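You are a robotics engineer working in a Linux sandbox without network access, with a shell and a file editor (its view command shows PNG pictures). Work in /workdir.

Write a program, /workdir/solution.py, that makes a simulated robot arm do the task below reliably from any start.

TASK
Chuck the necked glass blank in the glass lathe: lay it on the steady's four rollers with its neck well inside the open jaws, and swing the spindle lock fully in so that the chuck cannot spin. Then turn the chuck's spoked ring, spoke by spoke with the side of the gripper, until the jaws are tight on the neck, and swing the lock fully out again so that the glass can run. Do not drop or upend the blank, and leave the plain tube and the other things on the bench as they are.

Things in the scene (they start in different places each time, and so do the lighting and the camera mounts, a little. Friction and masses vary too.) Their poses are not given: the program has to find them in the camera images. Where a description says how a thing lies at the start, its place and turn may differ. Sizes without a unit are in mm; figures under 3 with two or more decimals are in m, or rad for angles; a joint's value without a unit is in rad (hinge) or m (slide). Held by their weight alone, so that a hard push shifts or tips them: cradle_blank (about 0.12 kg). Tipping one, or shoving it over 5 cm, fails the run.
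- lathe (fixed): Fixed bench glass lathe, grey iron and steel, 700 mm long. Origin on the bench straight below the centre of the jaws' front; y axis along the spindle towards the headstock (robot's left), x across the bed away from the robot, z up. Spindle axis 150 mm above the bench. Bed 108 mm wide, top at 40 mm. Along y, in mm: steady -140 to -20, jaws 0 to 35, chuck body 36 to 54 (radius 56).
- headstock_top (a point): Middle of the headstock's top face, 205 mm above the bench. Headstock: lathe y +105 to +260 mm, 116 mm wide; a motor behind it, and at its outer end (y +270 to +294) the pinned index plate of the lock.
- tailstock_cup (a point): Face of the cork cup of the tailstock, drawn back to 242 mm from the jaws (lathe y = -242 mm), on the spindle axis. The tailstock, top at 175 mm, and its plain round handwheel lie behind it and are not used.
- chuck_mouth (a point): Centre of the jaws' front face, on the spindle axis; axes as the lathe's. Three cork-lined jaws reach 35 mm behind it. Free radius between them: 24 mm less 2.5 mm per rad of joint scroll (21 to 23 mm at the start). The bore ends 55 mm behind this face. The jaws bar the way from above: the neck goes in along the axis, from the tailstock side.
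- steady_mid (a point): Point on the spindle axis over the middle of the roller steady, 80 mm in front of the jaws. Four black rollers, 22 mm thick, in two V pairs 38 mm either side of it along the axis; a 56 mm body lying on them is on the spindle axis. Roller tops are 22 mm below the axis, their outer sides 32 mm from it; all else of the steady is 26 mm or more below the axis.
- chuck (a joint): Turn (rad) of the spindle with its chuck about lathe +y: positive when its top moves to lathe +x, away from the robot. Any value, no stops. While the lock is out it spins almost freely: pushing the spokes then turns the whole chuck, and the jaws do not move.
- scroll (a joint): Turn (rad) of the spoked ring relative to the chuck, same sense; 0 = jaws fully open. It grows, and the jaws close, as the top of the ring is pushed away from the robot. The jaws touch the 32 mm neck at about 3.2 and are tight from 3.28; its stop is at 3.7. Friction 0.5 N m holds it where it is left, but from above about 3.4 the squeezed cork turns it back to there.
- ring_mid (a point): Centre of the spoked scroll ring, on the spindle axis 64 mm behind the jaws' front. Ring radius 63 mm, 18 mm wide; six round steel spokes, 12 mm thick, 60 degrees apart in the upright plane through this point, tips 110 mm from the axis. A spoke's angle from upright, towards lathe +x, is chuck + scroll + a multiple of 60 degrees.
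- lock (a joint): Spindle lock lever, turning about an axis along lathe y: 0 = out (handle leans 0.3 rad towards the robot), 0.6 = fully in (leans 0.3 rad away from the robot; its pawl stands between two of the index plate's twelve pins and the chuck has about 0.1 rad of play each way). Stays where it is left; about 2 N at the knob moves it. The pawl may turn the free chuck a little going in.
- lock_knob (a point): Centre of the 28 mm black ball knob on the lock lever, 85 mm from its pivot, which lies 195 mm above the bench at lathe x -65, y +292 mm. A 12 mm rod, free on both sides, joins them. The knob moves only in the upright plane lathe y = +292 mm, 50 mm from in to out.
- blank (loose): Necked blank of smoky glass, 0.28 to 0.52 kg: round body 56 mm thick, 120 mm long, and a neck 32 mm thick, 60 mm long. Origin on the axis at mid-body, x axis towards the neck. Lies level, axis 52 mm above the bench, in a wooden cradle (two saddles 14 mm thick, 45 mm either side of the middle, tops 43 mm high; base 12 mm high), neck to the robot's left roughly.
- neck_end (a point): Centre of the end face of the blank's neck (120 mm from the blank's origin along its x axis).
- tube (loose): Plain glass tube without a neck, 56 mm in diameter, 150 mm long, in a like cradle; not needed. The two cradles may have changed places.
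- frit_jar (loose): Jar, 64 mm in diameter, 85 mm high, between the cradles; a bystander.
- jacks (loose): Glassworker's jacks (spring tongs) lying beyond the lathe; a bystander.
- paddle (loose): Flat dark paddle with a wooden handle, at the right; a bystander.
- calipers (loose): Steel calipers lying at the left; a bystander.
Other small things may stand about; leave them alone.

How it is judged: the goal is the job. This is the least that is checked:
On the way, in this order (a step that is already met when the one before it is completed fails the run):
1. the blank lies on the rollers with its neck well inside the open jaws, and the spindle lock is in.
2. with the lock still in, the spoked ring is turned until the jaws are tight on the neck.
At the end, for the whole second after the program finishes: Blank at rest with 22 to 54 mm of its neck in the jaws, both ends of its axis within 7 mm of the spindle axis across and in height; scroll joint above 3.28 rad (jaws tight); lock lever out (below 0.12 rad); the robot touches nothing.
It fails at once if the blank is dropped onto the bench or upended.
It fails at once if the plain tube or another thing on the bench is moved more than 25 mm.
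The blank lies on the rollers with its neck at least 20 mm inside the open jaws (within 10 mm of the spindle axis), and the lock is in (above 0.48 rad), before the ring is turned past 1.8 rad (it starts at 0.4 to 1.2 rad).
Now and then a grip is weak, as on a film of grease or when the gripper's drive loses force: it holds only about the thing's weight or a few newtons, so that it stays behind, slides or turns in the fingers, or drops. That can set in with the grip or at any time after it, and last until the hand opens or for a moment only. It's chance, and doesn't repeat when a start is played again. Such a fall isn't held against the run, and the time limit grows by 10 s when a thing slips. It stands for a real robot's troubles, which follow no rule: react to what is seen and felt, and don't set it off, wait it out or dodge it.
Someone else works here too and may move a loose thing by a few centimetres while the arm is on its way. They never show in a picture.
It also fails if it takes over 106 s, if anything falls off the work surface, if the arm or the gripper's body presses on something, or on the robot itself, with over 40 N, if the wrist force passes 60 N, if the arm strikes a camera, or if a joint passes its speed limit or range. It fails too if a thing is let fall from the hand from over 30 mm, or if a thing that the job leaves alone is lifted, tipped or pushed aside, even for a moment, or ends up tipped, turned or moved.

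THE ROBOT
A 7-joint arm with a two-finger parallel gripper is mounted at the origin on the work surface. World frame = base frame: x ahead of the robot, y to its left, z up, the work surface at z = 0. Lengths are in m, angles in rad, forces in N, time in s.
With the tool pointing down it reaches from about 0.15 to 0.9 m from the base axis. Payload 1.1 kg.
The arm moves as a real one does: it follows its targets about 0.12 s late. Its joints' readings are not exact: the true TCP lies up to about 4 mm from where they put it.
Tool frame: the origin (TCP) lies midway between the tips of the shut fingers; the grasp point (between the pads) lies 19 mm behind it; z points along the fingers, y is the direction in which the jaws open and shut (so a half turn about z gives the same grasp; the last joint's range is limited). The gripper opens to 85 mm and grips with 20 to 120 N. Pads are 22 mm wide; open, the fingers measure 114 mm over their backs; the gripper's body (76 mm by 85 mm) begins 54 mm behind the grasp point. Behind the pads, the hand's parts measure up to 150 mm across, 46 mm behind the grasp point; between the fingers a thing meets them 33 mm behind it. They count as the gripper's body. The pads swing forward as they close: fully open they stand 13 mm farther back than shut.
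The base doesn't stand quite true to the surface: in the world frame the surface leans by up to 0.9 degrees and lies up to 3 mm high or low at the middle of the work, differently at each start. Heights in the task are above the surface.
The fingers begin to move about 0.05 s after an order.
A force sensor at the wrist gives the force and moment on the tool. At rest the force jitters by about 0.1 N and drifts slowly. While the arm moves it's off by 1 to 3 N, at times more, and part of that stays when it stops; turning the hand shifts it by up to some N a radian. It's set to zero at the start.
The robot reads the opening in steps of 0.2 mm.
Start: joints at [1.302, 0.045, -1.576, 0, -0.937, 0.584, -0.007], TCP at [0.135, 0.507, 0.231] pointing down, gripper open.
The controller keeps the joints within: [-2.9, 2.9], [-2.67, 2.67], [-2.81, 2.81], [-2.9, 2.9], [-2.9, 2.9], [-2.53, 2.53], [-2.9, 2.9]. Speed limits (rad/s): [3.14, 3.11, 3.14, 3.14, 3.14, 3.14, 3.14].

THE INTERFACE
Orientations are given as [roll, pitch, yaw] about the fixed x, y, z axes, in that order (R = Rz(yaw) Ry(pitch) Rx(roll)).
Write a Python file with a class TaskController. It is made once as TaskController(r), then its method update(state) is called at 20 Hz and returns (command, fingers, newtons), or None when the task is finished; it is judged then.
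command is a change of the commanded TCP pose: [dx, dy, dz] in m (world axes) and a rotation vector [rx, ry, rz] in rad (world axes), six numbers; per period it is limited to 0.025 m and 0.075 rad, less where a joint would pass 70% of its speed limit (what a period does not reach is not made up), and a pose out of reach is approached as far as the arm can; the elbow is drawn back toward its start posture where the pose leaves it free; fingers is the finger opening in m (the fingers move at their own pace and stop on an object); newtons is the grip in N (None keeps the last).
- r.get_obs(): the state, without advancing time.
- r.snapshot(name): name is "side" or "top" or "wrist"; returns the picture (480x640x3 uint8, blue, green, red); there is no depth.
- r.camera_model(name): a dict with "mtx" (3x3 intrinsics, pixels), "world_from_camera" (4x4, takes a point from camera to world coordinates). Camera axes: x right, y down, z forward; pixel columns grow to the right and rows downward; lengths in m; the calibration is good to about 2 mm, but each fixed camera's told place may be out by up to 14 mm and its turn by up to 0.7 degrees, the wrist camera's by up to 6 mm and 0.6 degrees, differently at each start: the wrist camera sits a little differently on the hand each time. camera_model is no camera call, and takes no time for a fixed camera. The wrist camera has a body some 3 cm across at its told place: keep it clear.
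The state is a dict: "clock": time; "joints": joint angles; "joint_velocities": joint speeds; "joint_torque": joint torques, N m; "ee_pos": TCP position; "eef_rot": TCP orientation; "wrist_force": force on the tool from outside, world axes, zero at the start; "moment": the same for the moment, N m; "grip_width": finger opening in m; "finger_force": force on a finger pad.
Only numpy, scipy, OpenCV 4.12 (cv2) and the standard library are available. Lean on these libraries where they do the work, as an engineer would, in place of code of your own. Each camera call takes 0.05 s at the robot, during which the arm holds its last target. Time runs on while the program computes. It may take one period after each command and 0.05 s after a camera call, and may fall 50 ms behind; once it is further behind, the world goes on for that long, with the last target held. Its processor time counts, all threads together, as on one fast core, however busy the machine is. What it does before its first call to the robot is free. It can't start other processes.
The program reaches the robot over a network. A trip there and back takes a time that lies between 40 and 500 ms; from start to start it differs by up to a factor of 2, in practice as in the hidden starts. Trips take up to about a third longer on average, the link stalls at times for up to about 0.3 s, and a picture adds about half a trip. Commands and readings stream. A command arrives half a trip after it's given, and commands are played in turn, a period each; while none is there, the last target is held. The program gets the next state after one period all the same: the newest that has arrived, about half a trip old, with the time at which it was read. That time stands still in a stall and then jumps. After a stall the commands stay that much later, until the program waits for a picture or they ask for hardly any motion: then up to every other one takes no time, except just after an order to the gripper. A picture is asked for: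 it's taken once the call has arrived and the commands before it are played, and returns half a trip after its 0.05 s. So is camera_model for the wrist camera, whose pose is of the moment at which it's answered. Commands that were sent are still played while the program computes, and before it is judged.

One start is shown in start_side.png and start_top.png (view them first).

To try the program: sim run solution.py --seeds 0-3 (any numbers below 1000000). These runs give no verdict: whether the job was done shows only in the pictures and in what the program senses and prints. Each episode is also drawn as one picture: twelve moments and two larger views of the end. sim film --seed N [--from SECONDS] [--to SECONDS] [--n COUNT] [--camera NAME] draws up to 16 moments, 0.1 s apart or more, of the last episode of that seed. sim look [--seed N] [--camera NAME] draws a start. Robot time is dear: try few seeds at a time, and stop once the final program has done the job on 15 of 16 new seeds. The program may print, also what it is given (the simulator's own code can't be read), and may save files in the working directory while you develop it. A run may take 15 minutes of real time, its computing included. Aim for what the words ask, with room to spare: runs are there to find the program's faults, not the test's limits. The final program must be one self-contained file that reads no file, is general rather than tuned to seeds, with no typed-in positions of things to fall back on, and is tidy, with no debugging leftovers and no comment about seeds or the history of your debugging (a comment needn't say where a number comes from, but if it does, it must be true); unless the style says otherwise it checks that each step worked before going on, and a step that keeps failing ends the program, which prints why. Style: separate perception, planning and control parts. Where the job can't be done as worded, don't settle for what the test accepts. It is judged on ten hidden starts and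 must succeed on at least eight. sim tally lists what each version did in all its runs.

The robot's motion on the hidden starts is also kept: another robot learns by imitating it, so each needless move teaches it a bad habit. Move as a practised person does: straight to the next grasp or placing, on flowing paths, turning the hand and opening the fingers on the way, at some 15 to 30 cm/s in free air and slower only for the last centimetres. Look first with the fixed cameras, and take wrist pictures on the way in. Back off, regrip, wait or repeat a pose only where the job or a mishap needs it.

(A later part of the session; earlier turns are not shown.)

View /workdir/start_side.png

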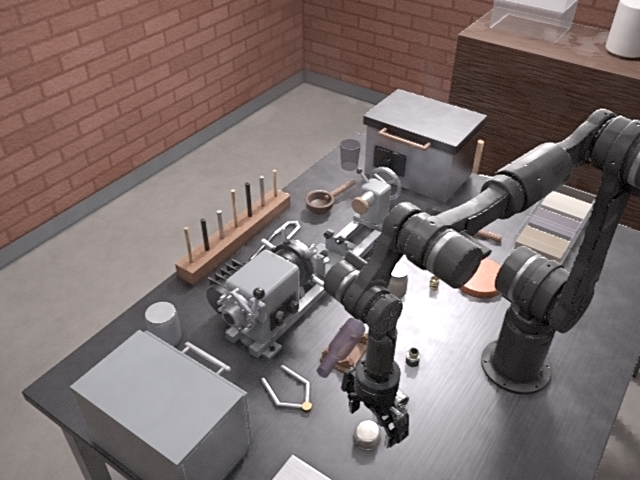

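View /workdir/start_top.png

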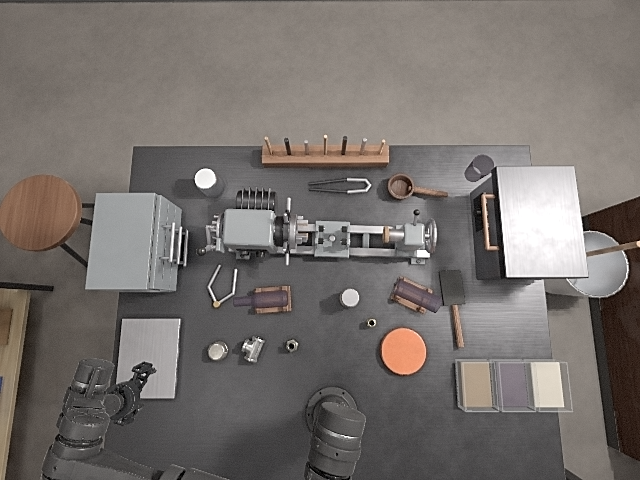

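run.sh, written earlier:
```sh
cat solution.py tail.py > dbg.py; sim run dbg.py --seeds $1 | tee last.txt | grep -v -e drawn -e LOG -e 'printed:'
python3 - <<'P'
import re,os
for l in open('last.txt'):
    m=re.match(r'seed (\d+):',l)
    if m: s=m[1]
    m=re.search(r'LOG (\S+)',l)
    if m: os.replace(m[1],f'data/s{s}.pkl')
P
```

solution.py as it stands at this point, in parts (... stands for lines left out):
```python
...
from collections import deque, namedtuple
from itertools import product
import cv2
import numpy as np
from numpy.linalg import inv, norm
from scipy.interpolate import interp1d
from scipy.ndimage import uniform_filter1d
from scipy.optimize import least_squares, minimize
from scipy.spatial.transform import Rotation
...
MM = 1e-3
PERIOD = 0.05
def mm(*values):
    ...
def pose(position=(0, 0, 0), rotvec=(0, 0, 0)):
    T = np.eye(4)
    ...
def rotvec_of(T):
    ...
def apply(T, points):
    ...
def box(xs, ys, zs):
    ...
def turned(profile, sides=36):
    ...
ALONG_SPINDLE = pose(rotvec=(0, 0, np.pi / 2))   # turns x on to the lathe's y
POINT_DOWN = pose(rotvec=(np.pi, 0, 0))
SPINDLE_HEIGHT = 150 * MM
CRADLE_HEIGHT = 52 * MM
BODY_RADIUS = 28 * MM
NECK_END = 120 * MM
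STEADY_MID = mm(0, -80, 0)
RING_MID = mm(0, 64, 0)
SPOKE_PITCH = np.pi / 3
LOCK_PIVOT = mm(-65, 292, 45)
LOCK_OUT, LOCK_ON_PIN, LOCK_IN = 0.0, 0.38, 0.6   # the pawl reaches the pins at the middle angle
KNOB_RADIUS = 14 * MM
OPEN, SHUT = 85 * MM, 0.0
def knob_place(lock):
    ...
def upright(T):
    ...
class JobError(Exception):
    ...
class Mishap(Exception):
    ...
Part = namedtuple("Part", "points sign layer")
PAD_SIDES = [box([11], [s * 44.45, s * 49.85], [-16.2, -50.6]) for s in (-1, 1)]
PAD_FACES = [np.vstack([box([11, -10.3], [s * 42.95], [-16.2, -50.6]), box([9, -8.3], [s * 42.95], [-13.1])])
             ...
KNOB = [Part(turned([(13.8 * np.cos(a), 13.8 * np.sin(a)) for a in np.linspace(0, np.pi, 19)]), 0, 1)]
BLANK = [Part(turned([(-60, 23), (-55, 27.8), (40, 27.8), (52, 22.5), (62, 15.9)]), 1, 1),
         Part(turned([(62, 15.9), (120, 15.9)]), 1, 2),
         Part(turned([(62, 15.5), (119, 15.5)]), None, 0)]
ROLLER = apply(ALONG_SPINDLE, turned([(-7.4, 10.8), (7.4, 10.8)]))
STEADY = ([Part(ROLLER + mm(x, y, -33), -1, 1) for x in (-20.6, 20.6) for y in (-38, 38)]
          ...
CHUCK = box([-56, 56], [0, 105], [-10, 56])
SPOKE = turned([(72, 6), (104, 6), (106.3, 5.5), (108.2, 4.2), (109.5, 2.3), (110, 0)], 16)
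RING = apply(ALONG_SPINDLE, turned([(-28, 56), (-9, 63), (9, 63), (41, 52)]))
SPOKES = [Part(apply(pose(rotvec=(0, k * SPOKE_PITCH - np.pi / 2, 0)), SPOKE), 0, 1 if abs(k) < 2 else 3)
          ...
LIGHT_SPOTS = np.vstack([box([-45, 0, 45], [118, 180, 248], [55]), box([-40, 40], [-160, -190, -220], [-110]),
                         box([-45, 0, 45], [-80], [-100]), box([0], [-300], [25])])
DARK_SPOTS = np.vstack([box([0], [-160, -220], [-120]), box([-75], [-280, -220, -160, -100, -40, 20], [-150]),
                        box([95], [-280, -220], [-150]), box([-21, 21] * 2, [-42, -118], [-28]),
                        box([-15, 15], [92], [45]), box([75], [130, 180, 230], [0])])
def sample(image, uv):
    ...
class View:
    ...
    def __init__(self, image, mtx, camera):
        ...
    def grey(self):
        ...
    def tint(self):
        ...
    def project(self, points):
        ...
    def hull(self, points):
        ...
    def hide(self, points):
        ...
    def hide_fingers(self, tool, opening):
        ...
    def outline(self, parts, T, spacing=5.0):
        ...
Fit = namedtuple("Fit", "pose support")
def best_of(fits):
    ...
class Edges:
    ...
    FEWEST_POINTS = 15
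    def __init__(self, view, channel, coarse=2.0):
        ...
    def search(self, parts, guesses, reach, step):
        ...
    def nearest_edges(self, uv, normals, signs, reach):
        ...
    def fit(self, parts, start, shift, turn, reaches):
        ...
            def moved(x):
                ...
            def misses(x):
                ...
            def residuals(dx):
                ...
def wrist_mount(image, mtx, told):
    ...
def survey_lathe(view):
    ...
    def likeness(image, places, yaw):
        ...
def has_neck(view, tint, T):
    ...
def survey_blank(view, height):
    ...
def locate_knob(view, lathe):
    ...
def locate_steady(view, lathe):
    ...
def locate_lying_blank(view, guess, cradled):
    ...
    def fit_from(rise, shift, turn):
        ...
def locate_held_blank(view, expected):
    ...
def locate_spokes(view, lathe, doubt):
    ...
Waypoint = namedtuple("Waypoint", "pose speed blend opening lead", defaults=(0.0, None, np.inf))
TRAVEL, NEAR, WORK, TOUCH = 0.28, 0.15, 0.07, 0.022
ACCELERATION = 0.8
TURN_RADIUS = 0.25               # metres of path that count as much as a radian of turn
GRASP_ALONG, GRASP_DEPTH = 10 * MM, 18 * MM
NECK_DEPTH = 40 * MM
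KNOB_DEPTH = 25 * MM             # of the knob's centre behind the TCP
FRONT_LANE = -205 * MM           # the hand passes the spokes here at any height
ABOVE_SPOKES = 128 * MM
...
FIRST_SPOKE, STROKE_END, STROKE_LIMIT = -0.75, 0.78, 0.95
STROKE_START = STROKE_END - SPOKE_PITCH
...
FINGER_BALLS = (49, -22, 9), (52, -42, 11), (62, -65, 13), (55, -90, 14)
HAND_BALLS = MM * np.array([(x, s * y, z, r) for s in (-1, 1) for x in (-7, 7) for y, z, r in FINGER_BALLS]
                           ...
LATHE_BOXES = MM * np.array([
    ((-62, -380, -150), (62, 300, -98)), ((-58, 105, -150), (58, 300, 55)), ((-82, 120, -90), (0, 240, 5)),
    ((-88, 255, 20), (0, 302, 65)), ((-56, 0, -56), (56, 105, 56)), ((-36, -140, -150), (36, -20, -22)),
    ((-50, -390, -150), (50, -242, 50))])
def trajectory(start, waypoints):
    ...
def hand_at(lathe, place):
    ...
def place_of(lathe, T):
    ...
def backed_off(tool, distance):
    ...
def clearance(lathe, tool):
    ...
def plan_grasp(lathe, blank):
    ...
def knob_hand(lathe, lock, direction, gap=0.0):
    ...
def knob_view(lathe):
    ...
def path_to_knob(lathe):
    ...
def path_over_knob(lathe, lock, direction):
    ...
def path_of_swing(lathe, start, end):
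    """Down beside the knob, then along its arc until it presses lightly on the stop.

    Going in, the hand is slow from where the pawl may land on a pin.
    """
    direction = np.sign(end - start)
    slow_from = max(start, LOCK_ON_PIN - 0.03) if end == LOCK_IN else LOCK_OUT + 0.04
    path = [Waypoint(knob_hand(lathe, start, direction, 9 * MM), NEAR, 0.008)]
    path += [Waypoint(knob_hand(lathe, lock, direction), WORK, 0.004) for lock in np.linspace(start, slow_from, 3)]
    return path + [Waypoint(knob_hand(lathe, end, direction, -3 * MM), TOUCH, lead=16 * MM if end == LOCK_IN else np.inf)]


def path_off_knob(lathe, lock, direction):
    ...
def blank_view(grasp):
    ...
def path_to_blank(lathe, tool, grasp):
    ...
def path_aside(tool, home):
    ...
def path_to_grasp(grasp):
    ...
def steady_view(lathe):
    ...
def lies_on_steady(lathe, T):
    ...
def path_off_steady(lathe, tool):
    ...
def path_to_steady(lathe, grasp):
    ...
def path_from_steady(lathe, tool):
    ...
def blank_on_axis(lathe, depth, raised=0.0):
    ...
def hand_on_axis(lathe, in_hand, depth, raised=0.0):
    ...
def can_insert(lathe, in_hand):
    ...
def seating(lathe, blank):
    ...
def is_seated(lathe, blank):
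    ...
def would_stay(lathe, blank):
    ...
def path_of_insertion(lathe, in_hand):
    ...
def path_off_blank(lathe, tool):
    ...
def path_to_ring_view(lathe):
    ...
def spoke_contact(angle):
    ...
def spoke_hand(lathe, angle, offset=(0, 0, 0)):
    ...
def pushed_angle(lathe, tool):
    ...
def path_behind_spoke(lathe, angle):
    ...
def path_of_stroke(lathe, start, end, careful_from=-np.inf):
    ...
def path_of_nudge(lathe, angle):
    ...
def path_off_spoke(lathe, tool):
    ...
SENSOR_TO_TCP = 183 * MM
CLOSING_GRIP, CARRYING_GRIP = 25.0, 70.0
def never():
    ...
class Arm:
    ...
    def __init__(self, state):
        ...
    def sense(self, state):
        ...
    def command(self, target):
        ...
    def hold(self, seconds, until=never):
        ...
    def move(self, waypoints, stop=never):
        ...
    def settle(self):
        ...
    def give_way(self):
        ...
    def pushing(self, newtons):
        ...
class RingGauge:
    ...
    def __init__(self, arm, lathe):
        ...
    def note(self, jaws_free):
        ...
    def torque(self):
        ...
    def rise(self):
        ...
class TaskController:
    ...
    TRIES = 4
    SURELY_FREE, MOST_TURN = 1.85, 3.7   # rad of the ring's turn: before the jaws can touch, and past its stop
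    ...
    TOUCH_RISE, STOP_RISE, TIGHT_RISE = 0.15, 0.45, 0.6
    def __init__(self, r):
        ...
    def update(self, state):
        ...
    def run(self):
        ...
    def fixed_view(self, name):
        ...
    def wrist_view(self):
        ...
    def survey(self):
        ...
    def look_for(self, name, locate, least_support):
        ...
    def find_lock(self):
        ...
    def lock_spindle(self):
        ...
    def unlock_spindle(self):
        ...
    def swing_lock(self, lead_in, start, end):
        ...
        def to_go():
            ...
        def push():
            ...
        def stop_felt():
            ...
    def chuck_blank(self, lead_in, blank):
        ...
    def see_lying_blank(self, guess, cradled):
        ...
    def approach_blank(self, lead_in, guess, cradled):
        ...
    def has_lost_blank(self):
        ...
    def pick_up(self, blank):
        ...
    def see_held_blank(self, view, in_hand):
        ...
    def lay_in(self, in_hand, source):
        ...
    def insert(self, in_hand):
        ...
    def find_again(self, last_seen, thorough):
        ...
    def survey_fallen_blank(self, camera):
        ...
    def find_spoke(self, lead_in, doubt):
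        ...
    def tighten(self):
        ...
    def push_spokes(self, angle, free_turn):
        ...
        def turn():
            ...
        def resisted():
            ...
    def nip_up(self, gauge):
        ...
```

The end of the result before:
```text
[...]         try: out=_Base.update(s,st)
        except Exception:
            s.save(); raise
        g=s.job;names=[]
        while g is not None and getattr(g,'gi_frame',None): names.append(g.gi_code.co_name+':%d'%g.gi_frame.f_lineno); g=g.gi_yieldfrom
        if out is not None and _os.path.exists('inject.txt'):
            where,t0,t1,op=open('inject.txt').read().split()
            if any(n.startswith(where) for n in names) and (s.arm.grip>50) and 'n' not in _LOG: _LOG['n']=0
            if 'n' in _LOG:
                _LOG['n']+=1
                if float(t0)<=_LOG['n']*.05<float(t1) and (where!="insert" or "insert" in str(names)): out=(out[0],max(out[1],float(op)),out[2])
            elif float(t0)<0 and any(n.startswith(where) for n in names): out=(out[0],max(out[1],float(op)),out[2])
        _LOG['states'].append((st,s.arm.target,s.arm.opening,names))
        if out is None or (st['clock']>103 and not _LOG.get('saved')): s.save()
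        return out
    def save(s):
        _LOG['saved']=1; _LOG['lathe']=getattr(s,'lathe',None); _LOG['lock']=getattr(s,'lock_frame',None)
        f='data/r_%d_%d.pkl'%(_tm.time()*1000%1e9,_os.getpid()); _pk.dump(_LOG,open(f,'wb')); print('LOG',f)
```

```bash
cd /workdir; python3 - <<'P'
s=open('solution.py').read()
old="""    return path + [Waypoint(knob_hand(lathe, end, direction, -3 * MM), TOUCH, lead=16 * MM if end == LOCK_IN else np.inf)]
"""
new="""    lead = 16 * MM if end == LOCK_IN else np.inf
    return path + [Waypoint(knob_hand(lathe, end, direction, -3 * MM), TOUCH, lead=lead)]
"""
assert old in s
s=s.replace(old,new)
open('solution.py','w').write(s)
import re,ast
t=ast.parse(s)
names=[n.name for n in ast.walk(t) if isinstance(n,(ast.FunctionDef,ast.ClassDef))]+[x.id for n in t.body if isinstance(n,ast.Assign) for tt in n.targets for x in ast.walk(tt) if isinstance(x,ast.Name)]
print([n for n in set(names) if len(re.findall(r'\b'+n+r'\b',s))<2])
P
echo "insert 1.55 5 0.058" > inject.txt; sh run.sh 30; rm inject.txt; cat last.txt
```

```text
['TaskController', 'update']
seed 30: ran (39.38 s, 1.24 s of it while the program computed)
  peaks (forces smoothed over 0.04 s; joint_speed as a share of its limit): {'wrist_N': 21.85, 'joint_speed': 0.24}
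    Mishap: the blank slid in the fingers on its way into the jaws.
    Done: the blank is chucked and the lock is out.
1 run
seed 30: ran (39.38 s, 1.24 s of it while the program computed)
  peaks (forces smoothed over 0.04 s; joint_speed as a share of its limit): {'wrist_N': 21.85, 'joint_speed': 0.24}
  printed:
    Mishap: the blank slid in the fingers on its way into the jaws.
    Done: the blank is chucked and the lock is out.
    LOG data/r_223152510_8014.pkl
seed 30 drawn, picture: /workdir/pics/film_57_30.png
1 run
```

View /workdir/pics/film_57_30.png

```bash
cd /workdir; cat an.py; python3 -c "
from an import *
brief(30); phases(30)"
```

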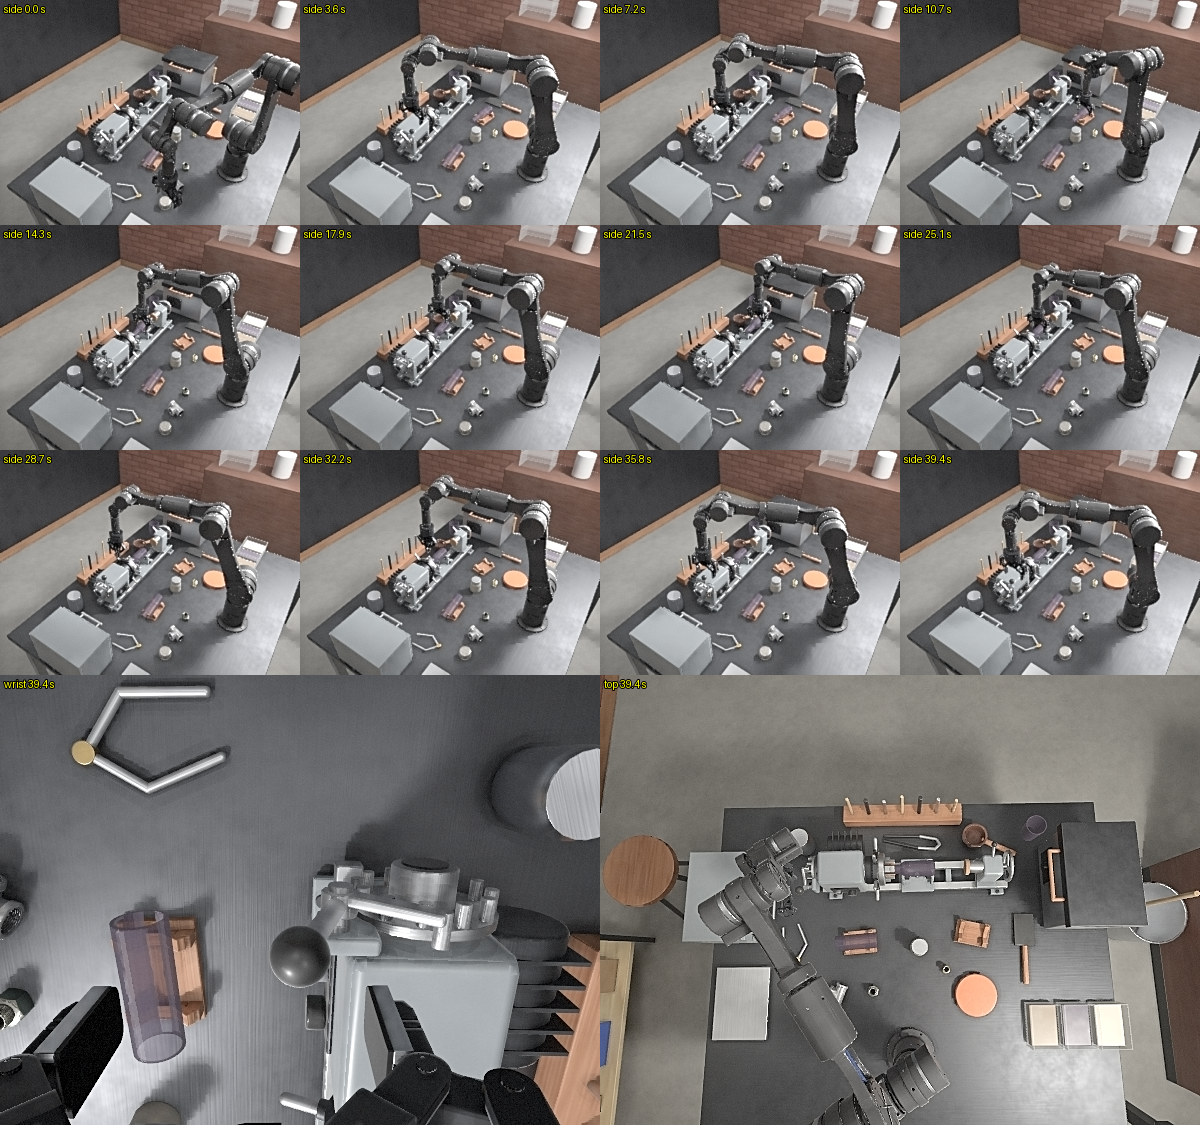

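```text
import sys
from solution import *
from dev import *
def load(s): return pickle.load(open(f'data/s{s}.pkl','rb'))
def mkview(a):
    v=View(a['image'],a['mtx'],a['camera']); v.hidden=a['hidden'].copy(); return v
def calls(s,pic=None):
    L=load(s); ims=[]
    for c in L['calls']:
        o=c['out']; n=c['name']
        if n=='locate_lying_blank':
            if o is None: print(n,None);ims.append(c['args'][0]['image']);continue
            o=(o,1)
        if n=='spoke_angle': print(n,np.degrees(o[0]).round(1),round(o[1],2),round(c['dt'],2)); P,T=SPOKES,c['args'][1]@pose(RING_MID,(0,o[0],0))
        elif n.startswith('locate'):
            T=o[0]; ref=c['args'][1]
            if n=='locate_spokes': ref=ref@pose(RING_MID)
            if n=='locate_knob': ref=ref@pose(knob_place(0))
            print(n,round(c['clock'],1),v6(T),'delta',v6(inv(ref)@T),round(o[1],2),round(c['dt'],2))
            P={'locate_knob':KNOB,'locate_steady':STEADY,'locate_spokes':SPOKES}.get(n,BLANK)
            if n=='locate_steady': T=T@pose(STEADY_MID)
        else:
            o,sc=o if isinstance(o,tuple) else (o,0)
            if n!='plan_grasp': print(n,None if o is None else v6(o),round(sc,2),round(c['dt'],2))
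            continue
        ims.append(draw(mkview(c['args'][0]),P,T,1))
    if pic: tile(ims,3,pic)
def trace(s,a,b,frame='lathe',step=1):
    L=load(s); F=inv(L[frame] if L[frame] is not None else L['lathe'])
    for st,T,op,n in L['states'][::step]:
        if a<=st['clock']<=b: print('%.2f'%st['clock'],(apply(F,T[:3,3])*1e3).round(1),(apply(F,st['ee_pos'])*1e3).round(1),'F',(F[:3,:3]@st['wrist_force']).round(1),'M',(F[:3,:3]@st['moment']).round(2),'%.1f %.0f'%(st['grip_width']*1e3,st['finger_force']),n[-2] if len(n)>1 else n)
def phases(s):
    L=load(s);last=None;o=[]
    for st,T,op,n in L['states']:
        k=n[-2] if len(n)>1 else ''
        if k!=last: o.append('%.1f %s'%(st['clock'],k)); last=k
    print(' | '.join(o))

def torque(s,ax=None):
    L=load(s);S=[x for x in L['states'] if any(n.startswith('tighten') for n in x[3])]
    k=max(i for i,x in enumerate(S) if any(n.startswith('wrist_view') for n in x[3]))+1
    arm=Arm(S[k][0]);g=RingGauge(arm,L['lathe']);o=[]
    for st,T,op,n in S[k:]:
        arm.sense(st);g.note(False);o.append((st['clock'],pushed_angle(L['lathe'],arm.tool),g.torque(),norm(arm.force),place_of(L['lathe'],arm.tool)[2]*1e3))
    return np.array(o)
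def plot(seeds,f):
    ims=[]
    for s in seeds:
        o=torque(s);im=np.full((260,900,3),255,np.uint8)
        for y in(0,.5,1,1.5): cv2.line(im,(0,int(200-y*110)),(900,int(200-y*110)),(210,210,210))
        for c,k,col in((1,1,(200,0,0)),(2,1,(0,0,255)),(3,.05,(0,160,0))): cv2.polylines(im,[np.c_[(o[:,0]-o[0,0])*70,200-o[:,c]*k*110].astype(np.int32)],False,col,1,16)
        cv2.putText(im,str(s),(5,20),0,.7,(0,0,0));ims.append(im)
    tile(ims,2,f)
def seat(s):
    L=load(s);F=inv(L['lathe']);C=[c for c in L['calls'] if c['name']=='locate_held_blank']
    S=[x for x in L['states'] if any(n.startswith('insert') for n in x[3])]
    if len(C)<2: return
    c=C[-1];i=[x for x in S if x[0]['clock']<=c['clock']];F0=S[0][0]['wrist_force']
    mx=max(norm(x[0]['moment'][:2]-S[0][0]['moment'][:2]) for x in i[:-6]);st,T=S[-1][:2]
    print(s,'pred',(apply(F@c['args'][1],[[.12,0,0]])[0]*1e3).round(1),'seen',(apply(F@c['out'][0],[[.12,0,0],[-.06,0,0]]).ravel()*1e3).round(1),round(c['out'][1],2),'F',(F[:3,:3]@st['wrist_force']).round(1),'M',(F[:3,:3]@st['moment']).round(2),'w %.1f maxM %.2f'%(F0[2],mx))

def brief(s):
    L=load(s);o=[]
    for c in L['calls']:
        r=c['out'];n=c['name']
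        if n=='locate_lying_blank' and r is not None: r=(r,1)
        if isinstance(r,tuple):
            o.append('%s %.2f'%(n.split('_')[1][:5],r[1]))
            if n in('locate_lying_blank','locate_held_blank'): d=v6(inv(c['args'][1])@r[0]);o[-1]+=' (%.0f %.0f %.0f p%.0f)'%(*d[:3],d[4])
            if n=='locate_knob': d=v6(inv(c['args'][1]@pose(knob_place(0)))@r[0]);o[-1]+=' (%.0f %.0f %.0f)'%tuple(d[:3])
            if n=='locate_steady': d=v6(inv(c['args'][1])@r[0]);o[-1]+=' (%.0f %.0f %.0f)'%tuple(d[:3])
    print(s,' '.join(o))
    pk={}
    for st,T,op,n in L['states']:
        k=[x.split(':')[0] for x in n if x.split(':')[0] not in('move','hold','settle','wrist_view','give_way')]
        if k: pk[k[-1]]=max(pk.get(k[-1],0),norm(st['wrist_force']))
    print('   ',{k:round(v) for k,v in pk.items()})
    try: print('   ',end='');seat(s);o=torque(s);print('    torque end %.2f max %.2f'%(o[-1,2],o[:,2].max()))
    except Exception as e: print(e)
30 knob 0.62 (19 14 -3) lying 1.00 (-5 7 -1 p-0) held 0.90 (-0 0 0 p-0) stead 0.78 (-10 -4 2) held 0.87 (-28 -0 -0 p8) lying 1.00 (-28 1 -4 p5) lying 1.00 (-0 -1 -2 p0) held 0.90 (-0 0 1 p-0) stead 0.77 (-1 1 0) held 0.67 (-0 -0 -0 p-0) spoke 0.84
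    {'find_lock': 3, 'look_for': 1, 'swing_lock': 16, 'approach_blank': 10, 'see_lying_blank': 2, 'pick_up': 24, 'lay_in': 4, 'insert': 6, 'find_again': 3, 'find_spoke': 3, 'push_spokes': 16, 'unlock_spindle': 10}
   30 pred [-2.6 39.7 -0.2] seen [  -2.6   39.6    0.1   -2.4 -140.4   -0.6] 0.67 F [ 0.   0.3 -4. ] M [ 0. -0.  0.] w -2.9 maxM 0.20
    torque end 1.32 max 1.32
0.0 find_lock:862 | 3.1 wrist_view:828 | 3.2 swing_lock:906 | 5.8 swing_lock:909 | 5.9 approach_blank:946 | 9.4 wrist_view:828 | 9.4 pick_up:962 | 10.7 pick_up:966 | 10.9 pick_up:968 | 12.8 wrist_view:828 | 12.9 insert:1006 | 15.3 wrist_view:828 | 15.5 find_again:1023 | 16.1 find_again:1028 | 16.9 wrist_view:828 | 17.1 approach_blank:946 | 18.0 wrist_view:828 | 18.1 pick_up:962 | 19.5 pick_up:966 | 19.7 pick_up:968 | 21.3 wrist_view:828 | 21.4 insert:1006 | 23.9 wrist_view:828 | 24.1 insert:1016 | 24.6 find_spoke:1056 | 26.1 wrist_view:828 | 26.2 push_spokes:1090 | 31.0 settle:746 | 31.2 push_spokes:1090 | 33.8 settle:746 | 34.0 settle:747 | 34.1 swing_lock:906 | 36.9 swing_lock:909 | 37.1 unlock_spindle:886 | 37.8
```

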